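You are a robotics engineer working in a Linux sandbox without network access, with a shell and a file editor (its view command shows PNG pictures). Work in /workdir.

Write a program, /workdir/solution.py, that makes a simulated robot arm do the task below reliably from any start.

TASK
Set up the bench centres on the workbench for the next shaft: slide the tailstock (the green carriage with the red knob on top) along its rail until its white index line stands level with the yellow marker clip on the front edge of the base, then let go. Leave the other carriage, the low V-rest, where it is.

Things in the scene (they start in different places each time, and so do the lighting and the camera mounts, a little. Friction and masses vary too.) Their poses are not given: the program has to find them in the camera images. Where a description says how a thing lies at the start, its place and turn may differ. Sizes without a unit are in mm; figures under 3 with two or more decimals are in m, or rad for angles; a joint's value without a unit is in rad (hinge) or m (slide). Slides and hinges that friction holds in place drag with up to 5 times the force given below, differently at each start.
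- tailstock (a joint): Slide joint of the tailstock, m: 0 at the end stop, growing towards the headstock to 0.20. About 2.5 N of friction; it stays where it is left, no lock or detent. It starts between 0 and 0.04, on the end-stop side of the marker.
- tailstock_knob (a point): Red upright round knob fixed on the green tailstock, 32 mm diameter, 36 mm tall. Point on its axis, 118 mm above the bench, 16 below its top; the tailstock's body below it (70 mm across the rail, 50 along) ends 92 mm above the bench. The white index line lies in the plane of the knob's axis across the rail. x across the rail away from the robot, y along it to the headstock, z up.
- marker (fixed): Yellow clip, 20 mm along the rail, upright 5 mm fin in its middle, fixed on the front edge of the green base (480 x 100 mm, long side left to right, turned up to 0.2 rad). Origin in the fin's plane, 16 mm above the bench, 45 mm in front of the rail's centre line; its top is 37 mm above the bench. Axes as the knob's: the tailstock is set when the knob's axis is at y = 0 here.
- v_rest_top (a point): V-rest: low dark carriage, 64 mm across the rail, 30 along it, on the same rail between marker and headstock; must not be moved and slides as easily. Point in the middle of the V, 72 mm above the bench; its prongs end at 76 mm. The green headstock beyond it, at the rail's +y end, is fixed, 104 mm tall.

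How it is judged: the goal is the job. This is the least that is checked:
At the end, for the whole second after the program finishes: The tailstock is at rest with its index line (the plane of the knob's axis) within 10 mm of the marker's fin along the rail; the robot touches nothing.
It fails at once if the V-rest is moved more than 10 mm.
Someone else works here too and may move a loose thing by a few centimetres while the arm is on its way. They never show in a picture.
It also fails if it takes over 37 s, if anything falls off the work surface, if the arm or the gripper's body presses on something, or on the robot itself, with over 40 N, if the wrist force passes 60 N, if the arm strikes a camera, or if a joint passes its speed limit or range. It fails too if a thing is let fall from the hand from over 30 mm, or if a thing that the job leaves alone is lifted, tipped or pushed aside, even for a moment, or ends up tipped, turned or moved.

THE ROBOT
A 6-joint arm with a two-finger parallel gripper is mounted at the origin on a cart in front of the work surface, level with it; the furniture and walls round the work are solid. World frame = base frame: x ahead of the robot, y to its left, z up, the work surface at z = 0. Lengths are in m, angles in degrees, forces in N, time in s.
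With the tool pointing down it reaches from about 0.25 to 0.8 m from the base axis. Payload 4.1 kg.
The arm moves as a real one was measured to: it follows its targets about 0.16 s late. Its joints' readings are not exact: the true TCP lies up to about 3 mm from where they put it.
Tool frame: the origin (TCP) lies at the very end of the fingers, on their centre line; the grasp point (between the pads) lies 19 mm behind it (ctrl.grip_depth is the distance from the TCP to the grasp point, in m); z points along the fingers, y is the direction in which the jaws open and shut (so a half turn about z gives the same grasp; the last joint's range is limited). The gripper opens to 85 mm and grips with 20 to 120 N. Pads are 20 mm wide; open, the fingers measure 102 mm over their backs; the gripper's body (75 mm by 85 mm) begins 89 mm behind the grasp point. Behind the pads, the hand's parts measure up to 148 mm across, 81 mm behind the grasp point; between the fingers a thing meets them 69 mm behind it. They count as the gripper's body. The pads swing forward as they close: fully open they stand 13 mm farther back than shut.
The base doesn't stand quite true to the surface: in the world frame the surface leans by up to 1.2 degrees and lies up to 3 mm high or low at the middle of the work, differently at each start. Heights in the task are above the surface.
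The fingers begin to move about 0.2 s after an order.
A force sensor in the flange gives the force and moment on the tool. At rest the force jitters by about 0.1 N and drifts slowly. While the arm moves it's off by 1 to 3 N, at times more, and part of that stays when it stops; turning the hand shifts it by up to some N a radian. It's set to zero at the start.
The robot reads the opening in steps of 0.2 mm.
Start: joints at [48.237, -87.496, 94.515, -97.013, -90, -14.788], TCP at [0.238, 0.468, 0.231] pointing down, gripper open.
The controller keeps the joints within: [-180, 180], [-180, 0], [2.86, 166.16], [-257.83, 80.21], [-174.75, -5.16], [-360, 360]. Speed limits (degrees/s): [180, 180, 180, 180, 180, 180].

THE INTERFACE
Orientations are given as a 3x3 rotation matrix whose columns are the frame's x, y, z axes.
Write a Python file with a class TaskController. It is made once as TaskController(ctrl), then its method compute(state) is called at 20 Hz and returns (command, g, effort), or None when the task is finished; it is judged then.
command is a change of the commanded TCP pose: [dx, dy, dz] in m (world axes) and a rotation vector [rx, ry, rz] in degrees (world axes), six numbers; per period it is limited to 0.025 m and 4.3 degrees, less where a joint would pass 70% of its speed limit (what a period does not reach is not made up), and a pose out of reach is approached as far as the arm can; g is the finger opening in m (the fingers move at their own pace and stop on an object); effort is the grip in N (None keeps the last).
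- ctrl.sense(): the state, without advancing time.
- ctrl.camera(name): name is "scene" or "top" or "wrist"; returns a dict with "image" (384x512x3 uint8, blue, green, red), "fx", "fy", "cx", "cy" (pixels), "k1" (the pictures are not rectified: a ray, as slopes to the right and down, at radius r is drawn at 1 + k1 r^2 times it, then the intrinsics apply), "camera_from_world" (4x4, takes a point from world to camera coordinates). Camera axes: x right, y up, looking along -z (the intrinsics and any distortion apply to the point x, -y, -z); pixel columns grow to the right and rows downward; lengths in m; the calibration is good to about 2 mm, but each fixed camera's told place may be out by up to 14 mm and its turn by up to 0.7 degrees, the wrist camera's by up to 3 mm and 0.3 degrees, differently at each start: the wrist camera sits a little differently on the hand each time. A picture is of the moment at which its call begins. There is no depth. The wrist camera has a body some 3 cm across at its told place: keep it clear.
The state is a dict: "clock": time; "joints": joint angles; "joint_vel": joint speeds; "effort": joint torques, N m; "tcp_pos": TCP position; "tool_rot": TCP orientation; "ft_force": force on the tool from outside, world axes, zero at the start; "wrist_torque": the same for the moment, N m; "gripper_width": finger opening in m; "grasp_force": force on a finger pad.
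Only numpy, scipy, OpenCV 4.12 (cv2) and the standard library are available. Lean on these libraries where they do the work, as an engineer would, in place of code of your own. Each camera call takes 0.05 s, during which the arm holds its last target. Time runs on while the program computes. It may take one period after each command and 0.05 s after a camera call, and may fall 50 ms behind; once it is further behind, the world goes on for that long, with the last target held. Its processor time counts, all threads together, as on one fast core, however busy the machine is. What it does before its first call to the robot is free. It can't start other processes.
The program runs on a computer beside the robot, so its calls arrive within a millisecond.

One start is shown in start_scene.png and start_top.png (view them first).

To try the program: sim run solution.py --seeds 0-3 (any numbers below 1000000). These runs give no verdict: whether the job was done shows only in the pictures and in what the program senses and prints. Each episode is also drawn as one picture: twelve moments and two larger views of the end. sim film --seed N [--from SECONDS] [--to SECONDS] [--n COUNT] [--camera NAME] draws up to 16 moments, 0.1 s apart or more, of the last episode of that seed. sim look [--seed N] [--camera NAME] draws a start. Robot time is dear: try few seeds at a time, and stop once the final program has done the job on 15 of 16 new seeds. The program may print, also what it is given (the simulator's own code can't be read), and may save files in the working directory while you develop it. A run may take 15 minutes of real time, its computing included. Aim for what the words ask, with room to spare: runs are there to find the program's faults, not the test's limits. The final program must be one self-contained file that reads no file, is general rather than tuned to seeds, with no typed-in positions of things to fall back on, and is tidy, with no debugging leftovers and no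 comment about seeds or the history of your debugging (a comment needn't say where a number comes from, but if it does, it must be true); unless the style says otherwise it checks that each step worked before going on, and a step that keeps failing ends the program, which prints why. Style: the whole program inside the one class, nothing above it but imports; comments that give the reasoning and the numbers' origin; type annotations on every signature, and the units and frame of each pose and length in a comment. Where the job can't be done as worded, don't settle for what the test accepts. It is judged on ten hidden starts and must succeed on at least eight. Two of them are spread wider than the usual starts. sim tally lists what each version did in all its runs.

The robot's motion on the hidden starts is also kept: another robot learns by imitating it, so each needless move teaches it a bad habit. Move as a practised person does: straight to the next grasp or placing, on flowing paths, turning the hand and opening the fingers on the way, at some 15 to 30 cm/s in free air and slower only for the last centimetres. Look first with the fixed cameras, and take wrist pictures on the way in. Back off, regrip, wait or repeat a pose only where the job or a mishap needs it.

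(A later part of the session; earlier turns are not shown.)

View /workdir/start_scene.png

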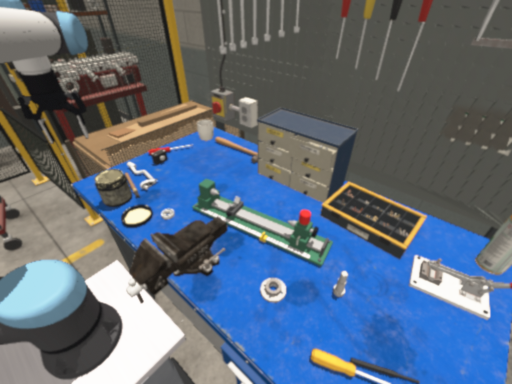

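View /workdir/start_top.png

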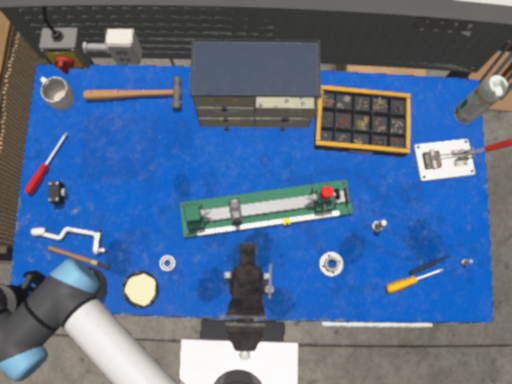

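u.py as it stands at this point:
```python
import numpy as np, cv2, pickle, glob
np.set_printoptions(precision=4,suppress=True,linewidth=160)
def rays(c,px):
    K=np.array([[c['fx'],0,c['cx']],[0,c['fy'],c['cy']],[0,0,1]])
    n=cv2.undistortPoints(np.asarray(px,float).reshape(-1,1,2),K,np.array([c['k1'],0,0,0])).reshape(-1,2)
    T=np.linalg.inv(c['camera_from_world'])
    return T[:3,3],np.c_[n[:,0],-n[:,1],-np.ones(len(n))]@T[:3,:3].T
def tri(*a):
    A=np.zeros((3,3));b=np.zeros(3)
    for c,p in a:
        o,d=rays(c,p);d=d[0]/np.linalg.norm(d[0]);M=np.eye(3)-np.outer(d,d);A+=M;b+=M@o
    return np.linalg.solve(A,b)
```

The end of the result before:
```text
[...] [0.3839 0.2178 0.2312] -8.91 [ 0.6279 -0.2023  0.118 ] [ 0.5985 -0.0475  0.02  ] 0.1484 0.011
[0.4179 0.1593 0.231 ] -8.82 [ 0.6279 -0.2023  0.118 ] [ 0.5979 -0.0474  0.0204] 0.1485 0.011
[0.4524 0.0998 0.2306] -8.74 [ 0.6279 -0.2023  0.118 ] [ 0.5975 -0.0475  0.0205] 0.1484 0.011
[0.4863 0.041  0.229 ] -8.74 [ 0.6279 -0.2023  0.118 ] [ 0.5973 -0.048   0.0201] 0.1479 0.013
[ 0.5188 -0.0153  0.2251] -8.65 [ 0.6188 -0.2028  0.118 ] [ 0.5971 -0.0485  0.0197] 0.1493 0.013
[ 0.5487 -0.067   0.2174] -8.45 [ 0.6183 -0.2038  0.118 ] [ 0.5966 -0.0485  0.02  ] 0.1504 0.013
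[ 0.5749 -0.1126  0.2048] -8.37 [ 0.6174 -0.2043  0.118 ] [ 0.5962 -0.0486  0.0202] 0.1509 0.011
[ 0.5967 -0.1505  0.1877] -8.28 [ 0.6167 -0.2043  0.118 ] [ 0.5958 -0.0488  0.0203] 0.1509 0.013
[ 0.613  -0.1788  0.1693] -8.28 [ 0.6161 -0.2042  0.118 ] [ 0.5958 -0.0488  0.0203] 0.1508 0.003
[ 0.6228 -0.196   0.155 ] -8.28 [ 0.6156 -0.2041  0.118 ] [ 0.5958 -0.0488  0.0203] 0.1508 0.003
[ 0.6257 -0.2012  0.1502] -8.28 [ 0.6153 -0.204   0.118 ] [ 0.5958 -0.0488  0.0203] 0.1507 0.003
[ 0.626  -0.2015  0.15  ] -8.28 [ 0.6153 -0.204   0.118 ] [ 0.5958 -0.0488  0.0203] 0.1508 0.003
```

```bash
cd /workdir; (cat solution.py wrap.txt; echo AUDIT=True) > dev.py; sim run dev.py --seeds 2,5 || sim run dev.py --seeds 4-5
cat > show.py <<'E'
from u import *
import sys
fs=sorted(glob.glob('d/run*'))[-int(sys.argv[1]):];rows=[]
for f in fs:
    F,L,td=pickle.load(open(f,'rb'))
    if len(sys.argv)>2:
      for a,b in zip(L,L[1:]):
        if b['clock']>3.0 and b['clock']<td:
            u=b['along'];x=np.array([u[1],-u[0],0]);f=b['ft_force']
            print(f"{b['clock']:.2f} v{np.linalg.norm(b['tcp_pos']-a['tcp_pos'])/(b['clock']-a['clock']):.3f}",b['tcp_pos'],f"w{b['gripper_width']*1e3:.1f} g{b['grasp_force']:.0f} F {f@u:.1f} {f@x:.1f} {f[2]:.1f}",b['knob'][:2],b['marker'] is not None and round((b['marker']-b['knob'])@u*1e3,1))
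    H=[b for b in L if b['grasp_force']>10]
    u=H[0]['along'];x=np.array([u[1],-u[0],0]);Fo=np.array([b['ft_force'] for b in H])
    print('t',td,'held',len(H),'maxF along/across/z',abs(Fo@u).max().round(1),(Fo@x).min().round(1),(Fo@x).max().round(1),abs(Fo[:,2]).max().round(1),'give',((H[-1]['target']-H[0]['target'])@x*1e3).round(1),'stroke',((H[-1]['target']-H[0]['target'])@u).round(3), 'knob-tcp',((H[-1]['knob']-H[-1]['tcp_pos'])@x*1e3).round(1),((H[-1]['knob']-H[-1]['tcp_pos'])@u*1e3).round(1),'mz',H[0]['marker'][2].round(4))
    W=[v['image'] for n,s,v in F if n=='wrist']
    rows.append(np.hstack([cv2.resize(w[100:340,150:390],None,fx=1.6,fy=1.6,interpolation=cv2.INTER_CUBIC) for w in W[-5:]]))
cv2.imwrite('t.png',np.vstack(rows))
E
python3 show.py 2 v
```

View /workdir/t.png

```text
seed 2: ran (11.1 s)
  peaks (forces smoothed over 0.04 s; joint_speed as a share of its limit): {'wrist_N': 17.81, 'joint_speed': 0.21}
  printed:
    Done: the index line is 0.3 mm from the fin.
seed 5: ran (10.7 s)
  peaks (forces smoothed over 0.04 s; joint_speed as a share of its limit): {'wrist_N': 22.04, 'joint_speed': 0.29}
  printed:
    Done: the index line is 0.5 mm from the fin.
seed 2 drawn, picture: /workdir/pics/film_5_2.png
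seed 5 drawn, picture: /workdir/pics/film_5_5.png
2 run
3.05 v0.151 [ 0.4845 -0.175   0.1531] w84.9 g0 F -1.4 2.8 -0.6 [ 0.4846 -0.1793] 132.5
3.10 v0.151 [ 0.4849 -0.1765  0.1456] w84.9 g0 F -0.7 2.0 0.6 [ 0.4846 -0.1793] 132.5
3.15 v0.142 [ 0.485  -0.1775  0.1386] w84.9 g0 F -2.2 2.3 0.1 [ 0.4846 -0.1793] 132.5
3.20 v0.128 [ 0.485  -0.1781  0.1322] w84.9 g0 F -1.5 3.5 1.1 [ 0.4846 -0.1793] 132.5
3.25 v0.113 [ 0.4849 -0.1785  0.1266] w84.9 g0 F -0.5 1.9 1.4 [ 0.4844 -0.1797] 132.9
3.35 v0.091 [ 0.4848 -0.1789  0.1175] w84.9 g0 F -0.4 2.6 0.2 [ 0.4844 -0.1797] 132.9
3.40 v0.061 [ 0.4847 -0.179   0.1145] w84.9 g0 F -1.1 2.3 -0.4 [ 0.4844 -0.1797] 132.9
3.45 v0.051 [ 0.4847 -0.1791  0.1119] w84.9 g0 F -1.3 1.7 -0.3 [ 0.4844 -0.1797] 132.9
3.50 v0.038 [ 0.4846 -0.1793  0.11  ] w84.9 g0 F -1.2 2.5 -0.9 [ 0.4844 -0.1797] 132.9
3.55 v0.026 [ 0.4845 -0.1793  0.1087] w84.9 g0 F -1.4 2.6 -0.4 [ 0.4844 -0.1797] 132.9
3.60 v0.016 [ 0.4845 -0.1794  0.1079] w84.9 g0 F -0.6 2.0 -0.1 [ 0.4844 -0.1797] 132.9
3.65 v0.009 [ 0.4845 -0.1794  0.1075] w84.9 g0 F -0.5 2.2 -0.3 [ 0.4844 -0.1797] 132.9
3.70 v0.005 [ 0.4845 -0.1795  0.1073] w84.9 g0 F -0.6 2.5 0.1 [ 0.4844 -0.1797] 132.9
3.75 v0.002 [ 0.4845 -0.1795  0.1071] w79.2 g0 F -0.9 2.5 0.0 [ 0.4844 -0.1797] 132.9
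3.80 v0.001 [ 0.4845 -0.1795  0.1071] w71.7 g0 F -1.1 2.5 0.0 [ 0.4844 -0.1797] 132.9
3.85 v0.001 [ 0.4845 -0.1795  0.107 ] w64.0 g0 F -1.3 2.2 -0.1 [ 0.4844 -0.1797] 132.9
3.90 v0.000 [ 0.4845 -0.1795  0.107 ] w56.5 g0 F -1.1 2.2 -0.3 [ 0.4844 -0.1797] 132.9
3.95 v0.000 [ 0.4845 -0.1795  0.107 ] w49.1 g0 F -1.1 2.1 -0.0 [ 0.4844 -0.1797] 132.9
4.00 v0.000 [ 0.4845 -0.1795  0.107 ] w41.6 g0 F -0.9 2.4 -0.1 [ 0.4844 -0.1797] 132.9
4.05 v0.000 [ 0.4845 -0.1795  0.107 ] w34.1 g2 F -0.3 2.0 2.3 [ 0.4844 -0.1797] 132.9
4.10 v0.011 [ 0.4846 -0.1792  0.1074] w29.4 g31 F 4.9 -2.5 9.7 [ 0.4843 -0.1808] 134.0
4.20 v0.001 [ 0.4846 -0.1791  0.1074] w29.4 g31 F 3.2 -1.4 9.7 [ 0.4843 -0.1808] 134.0
4.25 v0.004 [ 0.4846 -0.1789  0.1074] w29.4 g31 F 0.5 -0.6 8.2 [ 0.4843 -0.1808] 134.0
4.30 v0.008 [ 0.4847 -0.1785  0.1074] w29.4 g31 F -9.8 0.8 3.2 [ 0.4843 -0.1808] 134.0
4.35 v0.027 [ 0.4848 -0.1771  0.1074] w29.4 g31 F -11.3 2.3 3.8 [ 0.4843 -0.1808] 134.0
4.40 v0.063 [ 0.485  -0.174   0.1075] w29.4 g31 F -11.7 2.9 5.0 [ 0.4843 -0.1808] 134.0
4.45 v0.092 [ 0.4854 -0.1694  0.1075] w29.4 g31 F -10.2 1.9 6.4 [ 0.4843 -0.1808] 134.0
4.50 v0.116 [ 0.4858 -0.1636  0.1075] w29.4 g31 F -10.9 1.0 6.4 [ 0.4843 -0.1808] 134.0
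4.55 v0.131 [ 0.4864 -0.1571  0.1076] w29.4 g31 F -12.2 0.2 8.0 [ 0.4843 -0.1808] 134.0
4.60 v0.140 [ 0.487  -0.1501  0.1077] w29.4 g32 F -10.9 1.8 9.0 [ 0.4843 -0.1808] 134.0
4.65 v0.145 [ 0.4876 -0.1429  0.1078] w29.4 g32 F -9.9 2.2 9.7 [ 0.4843 -0.1808] 134.0
4.70 v0.147 [ 0.4882 -0.1356  0.1079] w29.4 g32 F -11.1 1.6 11.6 [ 0.4843 -0.1808] 134.0
4.75 v0.148 [ 0.4888 -0.1282  0.108 ] w29.4 g32 F -9.4 1.4 13.2 [ 0.4843 -0.1808] 134.0
4.80 v0.149 [ 0.4894 -0.1208  0.1081] w29.4 g32 F -11.0 1.1 12.6 [ 0.4843 -0.1808] 134.0
4.85 v0.149 [ 0.49   -0.1134  0.1082] w29.4 g32 F -9.9 0.6 14.7 [ 0.4843 -0.1808] 134.0
4.90 v0.149 [ 0.4907 -0.1059  0.1084] w29.4 g32 F -9.8 2.3 16.5 [ 0.4843 -0.1808] 134.0
4.95 v0.150 [ 0.4913 -0.0985  0.1085] w29.4 g32 F -10.2 2.0 17.8 [ 0.4843 -0.1808] 134.0
5.00 v0.148 [ 0.4919 -0.0911  0.1086] w29.4 g33 F -10.3 2.4 18.3 [ 0.4843 -0.1808] 134.0
5.05 v0.143 [ 0.4925 -0.084   0.1087] w29.4 g33 F -9.4 3.5 18.9 [ 0.4843 -0.1808] 134.0
5.10 v0.133 [ 0.493  -0.0774  0.1088] w29.4 g33 F -8.6 5.0 19.5 [ 0.4843 -0.1808] 134.0
5.15 v0.121 [ 0.4935 -0.0713  0.1089] w29.4 g33 F -9.7 6.6 20.7 [ 0.4843 -0.1808] 134.0
5.20 v0.108 [ 0.4939 -0.0659  0.109 ] w29.4 g33 F -10.4 6.2 19.9 [ 0.4843 -0.1808] 134.0
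5.25 v0.094 [ 0.4943 -0.0613  0.1091] w29.4 g33 F -10.1 6.7 19.7 [ 0.4843 -0.1808] 134.0
5.30 v0.079 [ 0.4946 -0.0573  0.1092] w29.4 g33 F -10.9 7.6 17.7 [ 0.4843 -0.1808] 134.0
5.35 v0.065 [ 0.4949 -0.0541  0.1092] w29.4 g32 F -9.7 7.5 17.9 [ 0.4843 -0.1808] 134.0
5.40 v0.050 [ 0.4951 -0.0516  0.1093] w29.4 g32 F -10.0 7.6 17.3 [ 0.4843 -0.1808] 134.0
5.45 v0.036 [ 0.4952 -0.0498  0.1093] w29.4 g32 F -10.4 7.5 16.7 [ 0.4843 -0.1808] 134.0
5.50 v0.023 [ 0.4953 -0.0487  0.1093] w29.4 g32 F -10.7 7.3 17.5 [ 0.4843 -0.1808] 134.0
5.55 v0.014 [ 0.4954 -0.048   0.1093] w29.4 g32 F -11.0 7.4 17.0 [ 0.4843 -0.1808] 134.0
5.60 v0.008 [ 0.4955 -0.0476  0.1094] w29.4 g32 F -11.2 6.9 17.0 [ 0.4843 -0.1808] 134.0
5.65 v0.004 [ 0.4955 -0.0474  0.1094] w29.4 g32 F -11.2 5.8 16.6 [ 0.4942 -0.0493] 2.2
5.75 v0.002 [ 0.4955 -0.0472  0.1094] w29.4 g32 F -11.3 5.7 17.0 [ 0.4942 -0.0493] 2.2
5.80 v0.006 [ 0.4956 -0.047   0.1094] w29.4 g32 F -11.8 5.1 17.3 [ 0.4942 -0.0493] 2.2
5.85 v0.011 [ 0.4956 -0.0464  0.1094] w29.4 g32 F -11.6 5.2 17.8 [ 0.4942 -0.0493] 2.2
5.90 v0.011 [ 0.4957 -0.0458  0.1094] w29.4 g32 F -10.9 4.6 17.0 [ 0.4942 -0.0493] 2.2
5.95 v0.008 [ 0.4957 -0.0454  0.1094] w29.4 g32 F -10.6 4.4 16.6 [ 0.4942 -0.0493] 2.2
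6.00 v0.005 [ 0.4957 -0.0452  0.1094] w29.4 g32 F -10.6 4.4 16.4 [ 0.4942 -0.0493] 2.2
6.05 v0.003 [ 0.4957 -0.0451  0.1094] w29.4 g32 F -10.3 4.7 15.7 [ 0.4944 -0.047 ] -0.1
6.15 v0.001 [ 0.4958 -0.045   0.1095] w29.4 g32 F -10.5 4.1 15.6 [ 0.4944 -0.047 ] -0.1
6.20 v0.000 [ 0.4958 -0.0449  0.1095] w29.4 g32 F -10.6 3.8 15.3 [ 0.4944 -0.047 ] -0.1
6.25 v0.000 [ 0.4958 -0.0449  0.1095] w29.4 g32 F -10.6 4.2 15.3 [ 0.4944 -0.047 ] -0.1
6.30 v0.000 [ 0.4958 -0.0449  0.1095] w29.4 g32 F -10.6 3.9 15.5 [ 0.4944 -0.047 ] -0.1
6.35 v0.020 [ 0.4953 -0.0443  0.1088] w35.4 g0 F -0.3 3.1 -0.5 [ 0.4944 -0.047 ] -0.1
6.40 v0.020 [ 0.4948 -0.0437  0.1082] w42.8 g0 F -0.4 2.5 -0.3 [ 0.4944 -0.047 ] -0.1
6.45 v0.004 [ 0.4947 -0.0436  0.1081] w50.3 g0 F -0.5 2.6 -0.1 [ 0.4944 -0.047 ] -0.1
6.50 v0.005 [ 0.4946 -0.0435  0.1083] w57.8 g0 F -0.4 3.2 -0.2 [ 0.4944 -0.047 ] -0.1
6.55 v0.019 [ 0.4946 -0.0435  0.1092] w65.2 g0 F -0.8 2.4 -0.5 [ 0.4944 -0.047 ] -0.1
6.60 v0.041 [ 0.4946 -0.0435  0.1113] w73.0 g0 F -0.4 2.6 -1.1 [ 0.4944 -0.047 ] -0.1
6.65 v0.066 [ 0.4946 -0.0435  0.1146] w80.4 g0 F -0.5 3.7 -0.0 [ 0.4944 -0.047 ] -0.1
6.70 v0.093 [ 0.4946 -0.0435  0.1192] w84.9 g0 F 0.0 2.3 0.6 [ 0.4944 -0.047 ] -0.1
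6.75 v0.120 [ 0.4946 -0.0435  0.1252] w84.9 g0 F -2.2 3.0 -0.3 [ 0.4944 -0.047 ] -0.1
6.80 v0.137 [ 0.4948 -0.0436  0.1321] w84.9 g0 F -1.5 2.0 -0.6 [ 0.4944 -0.047 ] -0.1
6.85 v0.142 [ 0.4948 -0.0436  0.1391] w84.9 g0 F 0.2 3.4 -1.6 [ 0.4944 -0.047 ] -0.1
6.90 v0.137 [ 0.4949 -0.0436  0.146 ] w84.9 g0 F -0.5 2.4 -1.4 [ 0.4944 -0.047 ] -0.1
6.95 v0.128 [ 0.4949 -0.0436  0.1524] w84.9 g0 F 0.4 3.1 -1.2 [ 0.4944 -0.047 ] -0.1
7.00 v0.116 [ 0.4949 -0.0436  0.1582] w84.9 g0 F -0.4 3.1 -0.2 [ 0.4944 -0.047 ] -0.1
7.05 v0.102 [ 0.4949 -0.0436  0.1633] w84.9 g0 F -0.6 2.6 0.3 [ 0.4944 -0.047 ] -0.1
7.10 v0.088 [ 0.4949 -0.0436  0.1677] w84.9 g0 F -1.0 2.2 0.1 [ 0.4944 -0.047 ] -0.1
7.15 v0.073 [ 0.4949 -0.0436  0.1713] w84.9 g0 F -0.8 1.5 0.2 [ 0.4944 -0.047 ] -0.1
7.20 v0.058 [ 0.4949 -0.0436  0.1743] w84.9 g0 F -0.2 1.5 0.5 [ 0.4944 -0.047 ] -0.1
7.25 v0.044 [ 0.4948 -0.0436  0.1764] w84.9 g0 F -1.4 2.4 0.9 [ 0.4944 -0.047 ] -0.1
7.30 v0.030 [ 0.4948 -0.0436  0.1779] w84.9 g0 F -1.1 2.1 -0.1 [ 0.4944 -0.047 ] -0.1
7.35 v0.019 [ 0.4948 -0.0436  0.1789] w84.9 g0 F -0.7 2.3 -0.1 [ 0.4944 -0.047 ] -0.1
7.40 v0.011 [ 0.4948 -0.0436  0.1794] w84.9 g0 F -1.3 2.6 -0.0 [ 0.4944 -0.047 ] -0.1
t 7.45 held 42 maxF along/across/z 12.2 -2.5 7.6 20.7 give 1.2 stroke 0.135 knob-tcp -1.2 -2.2 mz 0.017
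3.05 v0.252 [ 0.6004 -0.1676  0.1991] w84.9 g0 F -2.8 -0.6 1.1 [ 0.6173 -0.2049] 151.1
3.10 v0.244 [ 0.605  -0.177   0.1928] w84.9 g0 F -0.9 -0.3 -0.1 [ 0.6173 -0.2049] 151.1
3.15 v0.229 [ 0.6088 -0.1849  0.1855] w84.9 g0 F -2.1 0.5 1.5 [ 0.6173 -0.2049] 151.1
3.20 v0.212 [ 0.6117 -0.1912  0.1774] w84.9 g0 F -2.3 -1.4 0.9 [ 0.616  -0.2044] 150.6
3.30 v0.194 [ 0.6151 -0.1991  0.1601] w84.9 g0 F -2.7 -0.4 -0.4 [ 0.616  -0.2044] 150.6
3.35 v0.150 [ 0.6161 -0.2012  0.153 ] w84.9 g0 F -2.1 0.4 1.3 [ 0.616  -0.2044] 150.6
3.40 v0.150 [ 0.6166 -0.2025  0.1456] w84.9 g0 F -1.2 -0.7 0.2 [ 0.616  -0.2044] 150.6
3.45 v0.140 [ 0.6167 -0.2033  0.1386] w84.9 g0 F -0.4 -1.6 0.0 [ 0.616  -0.2044] 150.6
3.50 v0.128 [ 0.6167 -0.2038  0.1322] w84.9 g0 F -1.4 -1.1 0.3 [ 0.616  -0.2044] 150.6
3.55 v0.113 [ 0.6166 -0.2041  0.1266] w84.9 g0 F -0.7 -0.6 0.1 [ 0.6153 -0.2039] 150.2
3.65 v0.092 [ 0.6163 -0.2043  0.1174] w84.9 g0 F -1.8 -1.1 -0.7 [ 0.6153 -0.2039] 150.2
3.70 v0.061 [ 0.6163 -0.2043  0.1144] w84.9 g0 F -1.6 -1.0 0.4 [ 0.6153 -0.2039] 150.2
3.75 v0.050 [ 0.6161 -0.2043  0.1119] w84.9 g0 F -0.9 -1.8 0.6 [ 0.6153 -0.2039] 150.2
3.80 v0.038 [ 0.616  -0.2042  0.11  ] w84.9 g0 F -0.6 -1.1 1.0 [ 0.6153 -0.2039] 150.2
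3.85 v0.026 [ 0.6158 -0.2042  0.1087] w84.9 g0 F -0.8 -1.5 1.0 [ 0.6153 -0.2039] 150.2
3.90 v0.017 [ 0.6157 -0.2041  0.1079] w84.9 g0 F -0.9 -1.2 0.5 [ 0.6153 -0.2039] 150.2
3.95 v0.009 [ 0.6157 -0.2041  0.1075] w84.9 g0 F -0.8 -1.0 0.7 [ 0.6153 -0.2039] 150.2
4.00 v0.005 [ 0.6157 -0.2041  0.1072] w84.9 g0 F -0.8 -0.9 0.5 [ 0.6153 -0.2039] 150.2
4.05 v0.002 [ 0.6157 -0.204   0.1071] w79.2 g0 F -1.3 -0.6 0.3 [ 0.6153 -0.2039] 150.2
4.10 v0.001 [ 0.6156 -0.204   0.1071] w71.7 g0 F -1.3 -0.7 0.2 [ 0.6153 -0.2039] 150.2
4.15 v0.001 [ 0.6157 -0.2041  0.107 ] w64.0 g0 F -1.1 -0.9 0.4 [ 0.6153 -0.2039] 150.2
4.20 v0.001 [ 0.6156 -0.204   0.107 ] w56.5 g0 F -1.3 -0.9 0.5 [ 0.6153 -0.2039] 150.2
4.25 v0.000 [ 0.6156 -0.204   0.107 ] w49.1 g0 F -1.2 -0.9 0.3 [ 0.6153 -0.2039] 150.2
4.30 v0.000 [ 0.6156 -0.2041  0.107 ] w41.6 g0 F -1.4 -0.7 0.5 [ 0.6153 -0.2039] 150.2
4.35 v0.000 [ 0.6156 -0.204   0.107 ] w34.1 g2 F 0.8 -1.5 3.2 [ 0.6153 -0.2039] 150.2
4.40 v0.014 [ 0.6158 -0.2036  0.1075] w29.4 g31 F 3.5 -4.0 5.6 [ 0.6149 -0.2049] 151.3
4.50 v0.001 [ 0.6158 -0.2035  0.1075] w29.4 g31 F 3.1 -3.5 8.1 [ 0.6149 -0.2049] 151.3
4.55 v0.004 [ 0.6159 -0.2033  0.1075] w29.4 g31 F 0.3 -2.9 7.2 [ 0.6149 -0.2049] 151.3
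4.60 v0.008 [ 0.6159 -0.2029  0.1075] w29.4 g31 F -8.0 -1.7 4.8 [ 0.6149 -0.2049] 151.3
4.65 v0.022 [ 0.6161 -0.2019  0.1075] w29.4 g32 F -13.0 -1.1 4.2 [ 0.6149 -0.2049] 151.3
4.70 v0.060 [ 0.6166 -0.1989  0.1076] w29.4 g32 F -13.1 -1.2 5.1 [ 0.6149 -0.2049] 151.3
4.75 v0.092 [ 0.6173 -0.1944  0.1076] w29.4 g32 F -12.3 -1.0 4.6 [ 0.6149 -0.2049] 151.3
4.80 v0.116 [ 0.6182 -0.1886  0.1076] w29.4 g32 F -11.4 -0.6 4.8 [ 0.6149 -0.2049] 151.3
4.85 v0.132 [ 0.6193 -0.1821  0.1077] w29.4 g32 F -11.2 -0.5 5.0 [ 0.6149 -0.2049] 151.3
4.90 v0.141 [ 0.6204 -0.1751  0.1078] w29.4 g32 F -12.3 -0.4 5.9 [ 0.6149 -0.2049] 151.3
4.95 v0.145 [ 0.6215 -0.168   0.1079] w29.4 g32 F -11.7 0.1 5.9 [ 0.6149 -0.2049] 151.3
5.00 v0.148 [ 0.6227 -0.1607  0.108 ] w29.4 g32 F -11.9 0.0 4.7 [ 0.6149 -0.2049] 151.3
5.05 v0.149 [ 0.6239 -0.1534  0.1081] w29.4 g32 F -11.9 0.2 7.3 [ 0.6149 -0.2049] 151.3
5.10 v0.149 [ 0.6251 -0.146   0.1082] w29.4 g32 F -12.6 2.9 6.7 [ 0.6149 -0.2049] 151.3
5.15 v0.150 [ 0.6262 -0.1386  0.1082] w29.4 g32 F -12.8 1.7 8.5 [ 0.6149 -0.2049] 151.3
5.20 v0.150 [ 0.6274 -0.1312  0.1083] w29.4 g32 F -11.9 2.7 8.2 [ 0.6149 -0.2049] 151.3
5.25 v0.150 [ 0.6286 -0.1238  0.1084] w29.4 g32 F -11.2 3.7 10.2 [ 0.6149 -0.2049] 151.3
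5.30 v0.150 [ 0.6298 -0.1164  0.1085] w29.4 g32 F -11.3 2.8 9.9 [ 0.6149 -0.2049] 151.3
5.35 v0.150 [ 0.631  -0.109   0.1086] w29.4 g33 F -11.5 3.1 11.2 [ 0.6149 -0.2049] 151.3
5.40 v0.149 [ 0.6322 -0.1017  0.1087] w29.4 g33 F -10.4 3.3 12.4 [ 0.6149 -0.2049] 151.3
5.45 v0.145 [ 0.6333 -0.0945  0.1088] w29.4 g33 F -12.1 4.0 12.1 [ 0.6149 -0.2049] 151.3
5.50 v0.137 [ 0.6344 -0.0877  0.1089] w29.4 g33 F -11.7 3.2 12.7 [ 0.6149 -0.2049] 151.3
5.55 v0.125 [ 0.6354 -0.0815  0.1089] w29.4 g33 F -11.3 4.3 13.3 [ 0.6149 -0.2049] 151.3
5.60 v0.112 [ 0.6363 -0.076   0.109 ] w29.4 g33 F -10.2 5.1 13.4 [ 0.6149 -0.2049] 151.3
5.65 v0.098 [ 0.6371 -0.0712  0.1091] w29.4 g33 F -10.7 5.5 12.7 [ 0.6149 -0.2049] 151.3
5.70 v0.084 [ 0.6377 -0.067   0.1091] w29.4 g33 F -11.1 6.5 13.6 [ 0.6149 -0.2049] 151.3
5.75 v0.069 [ 0.6383 -0.0636  0.1092] w29.4 g33 F -11.5 6.3 13.1 [ 0.6149 -0.2049] 151.3
5.80 v0.054 [ 0.6387 -0.0609  0.1092] w29.4 g33 F -10.9 6.0 13.2 [ 0.6149 -0.2049] 151.3
5.85 v0.039 [ 0.6391 -0.059   0.1093] w29.4 g33 F -11.6 5.4 13.3 [ 0.6149 -0.2049] 151.3
5.90 v0.027 [ 0.6393 -0.0577  0.1093] w29.4 g33 F -11.1 5.2 13.2 [ 0.6149 -0.2049] 151.3
5.95 v0.016 [ 0.6394 -0.0569  0.1093] w29.4 g33 F -10.8 4.5 12.8 [ 0.6149 -0.2049] 151.3
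6.00 v0.009 [ 0.6395 -0.0564  0.1093] w29.4 g33 F -11.0 4.4 12.8 [ 0.6149 -0.2049] 151.3
6.05 v0.005 [ 0.6396 -0.0562  0.1093] w29.4 g33 F -10.9 3.6 13.0 [ 0.6379 -0.0578] 2.4
6.15 v0.002 [ 0.6396 -0.056   0.1093] w29.4 g33 F -10.8 3.5 12.6 [ 0.6379 -0.0578] 2.4
6.20 v0.006 [ 0.6397 -0.0557  0.1093] w29.4 g33 F -11.0 3.8 12.4 [ 0.6379 -0.0578] 2.4
6.25 v0.011 [ 0.6397 -0.0551  0.1094] w29.4 g33 F -11.6 3.6 12.3 [ 0.6379 -0.0578] 2.4
6.30 v0.012 [ 0.6398 -0.0546  0.1094] w29.4 g33 F -11.5 4.1 11.9 [ 0.6379 -0.0578] 2.4
6.35 v0.009 [ 0.6399 -0.0541  0.1094] w29.4 g33 F -10.9 3.2 12.0 [ 0.6379 -0.0578] 2.4
6.40 v0.006 [ 0.64   -0.0538  0.1094] w29.4 g33 F -11.6 2.7 11.8 [ 0.6379 -0.0578] 2.4
6.45 v0.003 [ 0.64   -0.0536  0.1094] w29.4 g33 F -11.4 2.6 12.0 [ 0.6383 -0.0553] -0.2
6.55 v0.001 [ 0.6401 -0.0535  0.1094] w29.4 g33 F -11.4 2.2 11.4 [ 0.6383 -0.0553] -0.2
6.60 v0.001 [ 0.6401 -0.0535  0.1094] w29.4 g33 F -11.8 1.6 11.4 [ 0.6383 -0.0553] -0.2
6.65 v0.000 [ 0.6401 -0.0535  0.1094] w29.4 g33 F -11.6 1.8 11.3 [ 0.6383 -0.0553] -0.2
6.70 v0.000 [ 0.6401 -0.0535  0.1094] w29.4 g33 F -11.5 1.9 11.5 [ 0.6383 -0.0553] -0.2
6.75 v0.020 [ 0.6396 -0.0529  0.1087] w35.4 g0 F 0.2 0.4 -0.1 [ 0.6383 -0.0553] -0.2
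6.80 v0.022 [ 0.6392 -0.0521  0.1081] w42.8 g0 F -1.0 -0.2 -0.4 [ 0.6383 -0.0553] -0.2
6.85 v0.004 [ 0.6391 -0.052   0.1079] w50.3 g0 F -1.5 -0.5 0.3 [ 0.6383 -0.0553] -0.2
6.90 v0.004 [ 0.6391 -0.0519  0.1081] w57.8 g0 F -1.3 -0.8 -0.1 [ 0.6383 -0.0553] -0.2
6.95 v0.019 [ 0.639  -0.0519  0.1091] w65.2 g0 F -1.0 -0.8 -0.4 [ 0.6383 -0.0553] -0.2
7.00 v0.040 [ 0.639  -0.0519  0.1111] w73.0 g0 F -1.3 -0.5 -0.4 [ 0.6383 -0.0553] -0.2
7.05 v0.066 [ 0.639  -0.0519  0.1144] w80.4 g0 F -0.7 -1.3 -0.7 [ 0.6383 -0.0553] -0.2
7.10 v0.093 [ 0.639  -0.0519  0.119 ] w84.9 g0 F -0.9 -1.2 -0.4 [ 0.6383 -0.0553] -0.2
7.15 v0.119 [ 0.639  -0.0519  0.125 ] w84.9 g0 F -0.8 0.2 0.1 [ 0.6383 -0.0553] -0.2
7.20 v0.138 [ 0.6391 -0.0519  0.1319] w84.9 g0 F -1.3 -1.2 -0.4 [ 0.6383 -0.0553] -0.2
7.25 v0.142 [ 0.6392 -0.0519  0.139 ] w84.9 g0 F -1.6 -1.7 0.5 [ 0.6383 -0.0553] -0.2
7.30 v0.138 [ 0.6393 -0.052   0.1459] w84.9 g0 F -1.2 -0.4 0.7 [ 0.6383 -0.0553] -0.2
7.35 v0.128 [ 0.6393 -0.052   0.1523] w84.9 g0 F -0.4 -2.3 -0.3 [ 0.6383 -0.0553] -0.2
7.40 v0.116 [ 0.6393 -0.052   0.1581] w84.9 g0 F -0.9 -1.4 -0.1 [ 0.6383 -0.0553] -0.2
7.45 v0.102 [ 0.6393 -0.052   0.1633] w84.9 g0 F -1.5 -1.0 -0.2 [ 0.6383 -0.0553] -0.2
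7.50 v0.088 [ 0.6393 -0.0519  0.1677] w84.9 g0 F -1.0 -0.9 -0.1 [ 0.6383 -0.0553] -0.2
7.55 v0.074 [ 0.6393 -0.0519  0.1713] w84.9 g0 F -1.4 -1.0 0.5 [ 0.6383 -0.0553] -0.2
7.60 v0.059 [ 0.6393 -0.0519  0.1743] w84.9 g0 F -1.2 -0.7 0.7 [ 0.6383 -0.0553] -0.2
7.65 v0.044 [ 0.6393 -0.0519  0.1765] w84.9 g0 F -1.6 -1.3 -0.1 [ 0.6383 -0.0553] -0.2
7.70 v0.030 [ 0.6392 -0.0519  0.178 ] w84.9 g0 F -0.9 -1.0 -0.7 [ 0.6383 -0.0553] -0.2
7.75 v0.019 [ 0.6392 -0.0519  0.1789] w84.9 g0 F -1.1 -1.0 -0.9 [ 0.6383 -0.0553] -0.2
7.80 v0.010 [ 0.6392 -0.0519  0.1794] w84.9 g0 F -1.0 -1.4 -0.4 [ 0.6383 -0.0553] -0.2
t 7.85 held 44 maxF along/across/z 13.1 -4.0 6.5 13.6 give 1.3 stroke 0.152 knob-tcp -1.5 -2.0 mz 0.0203
```

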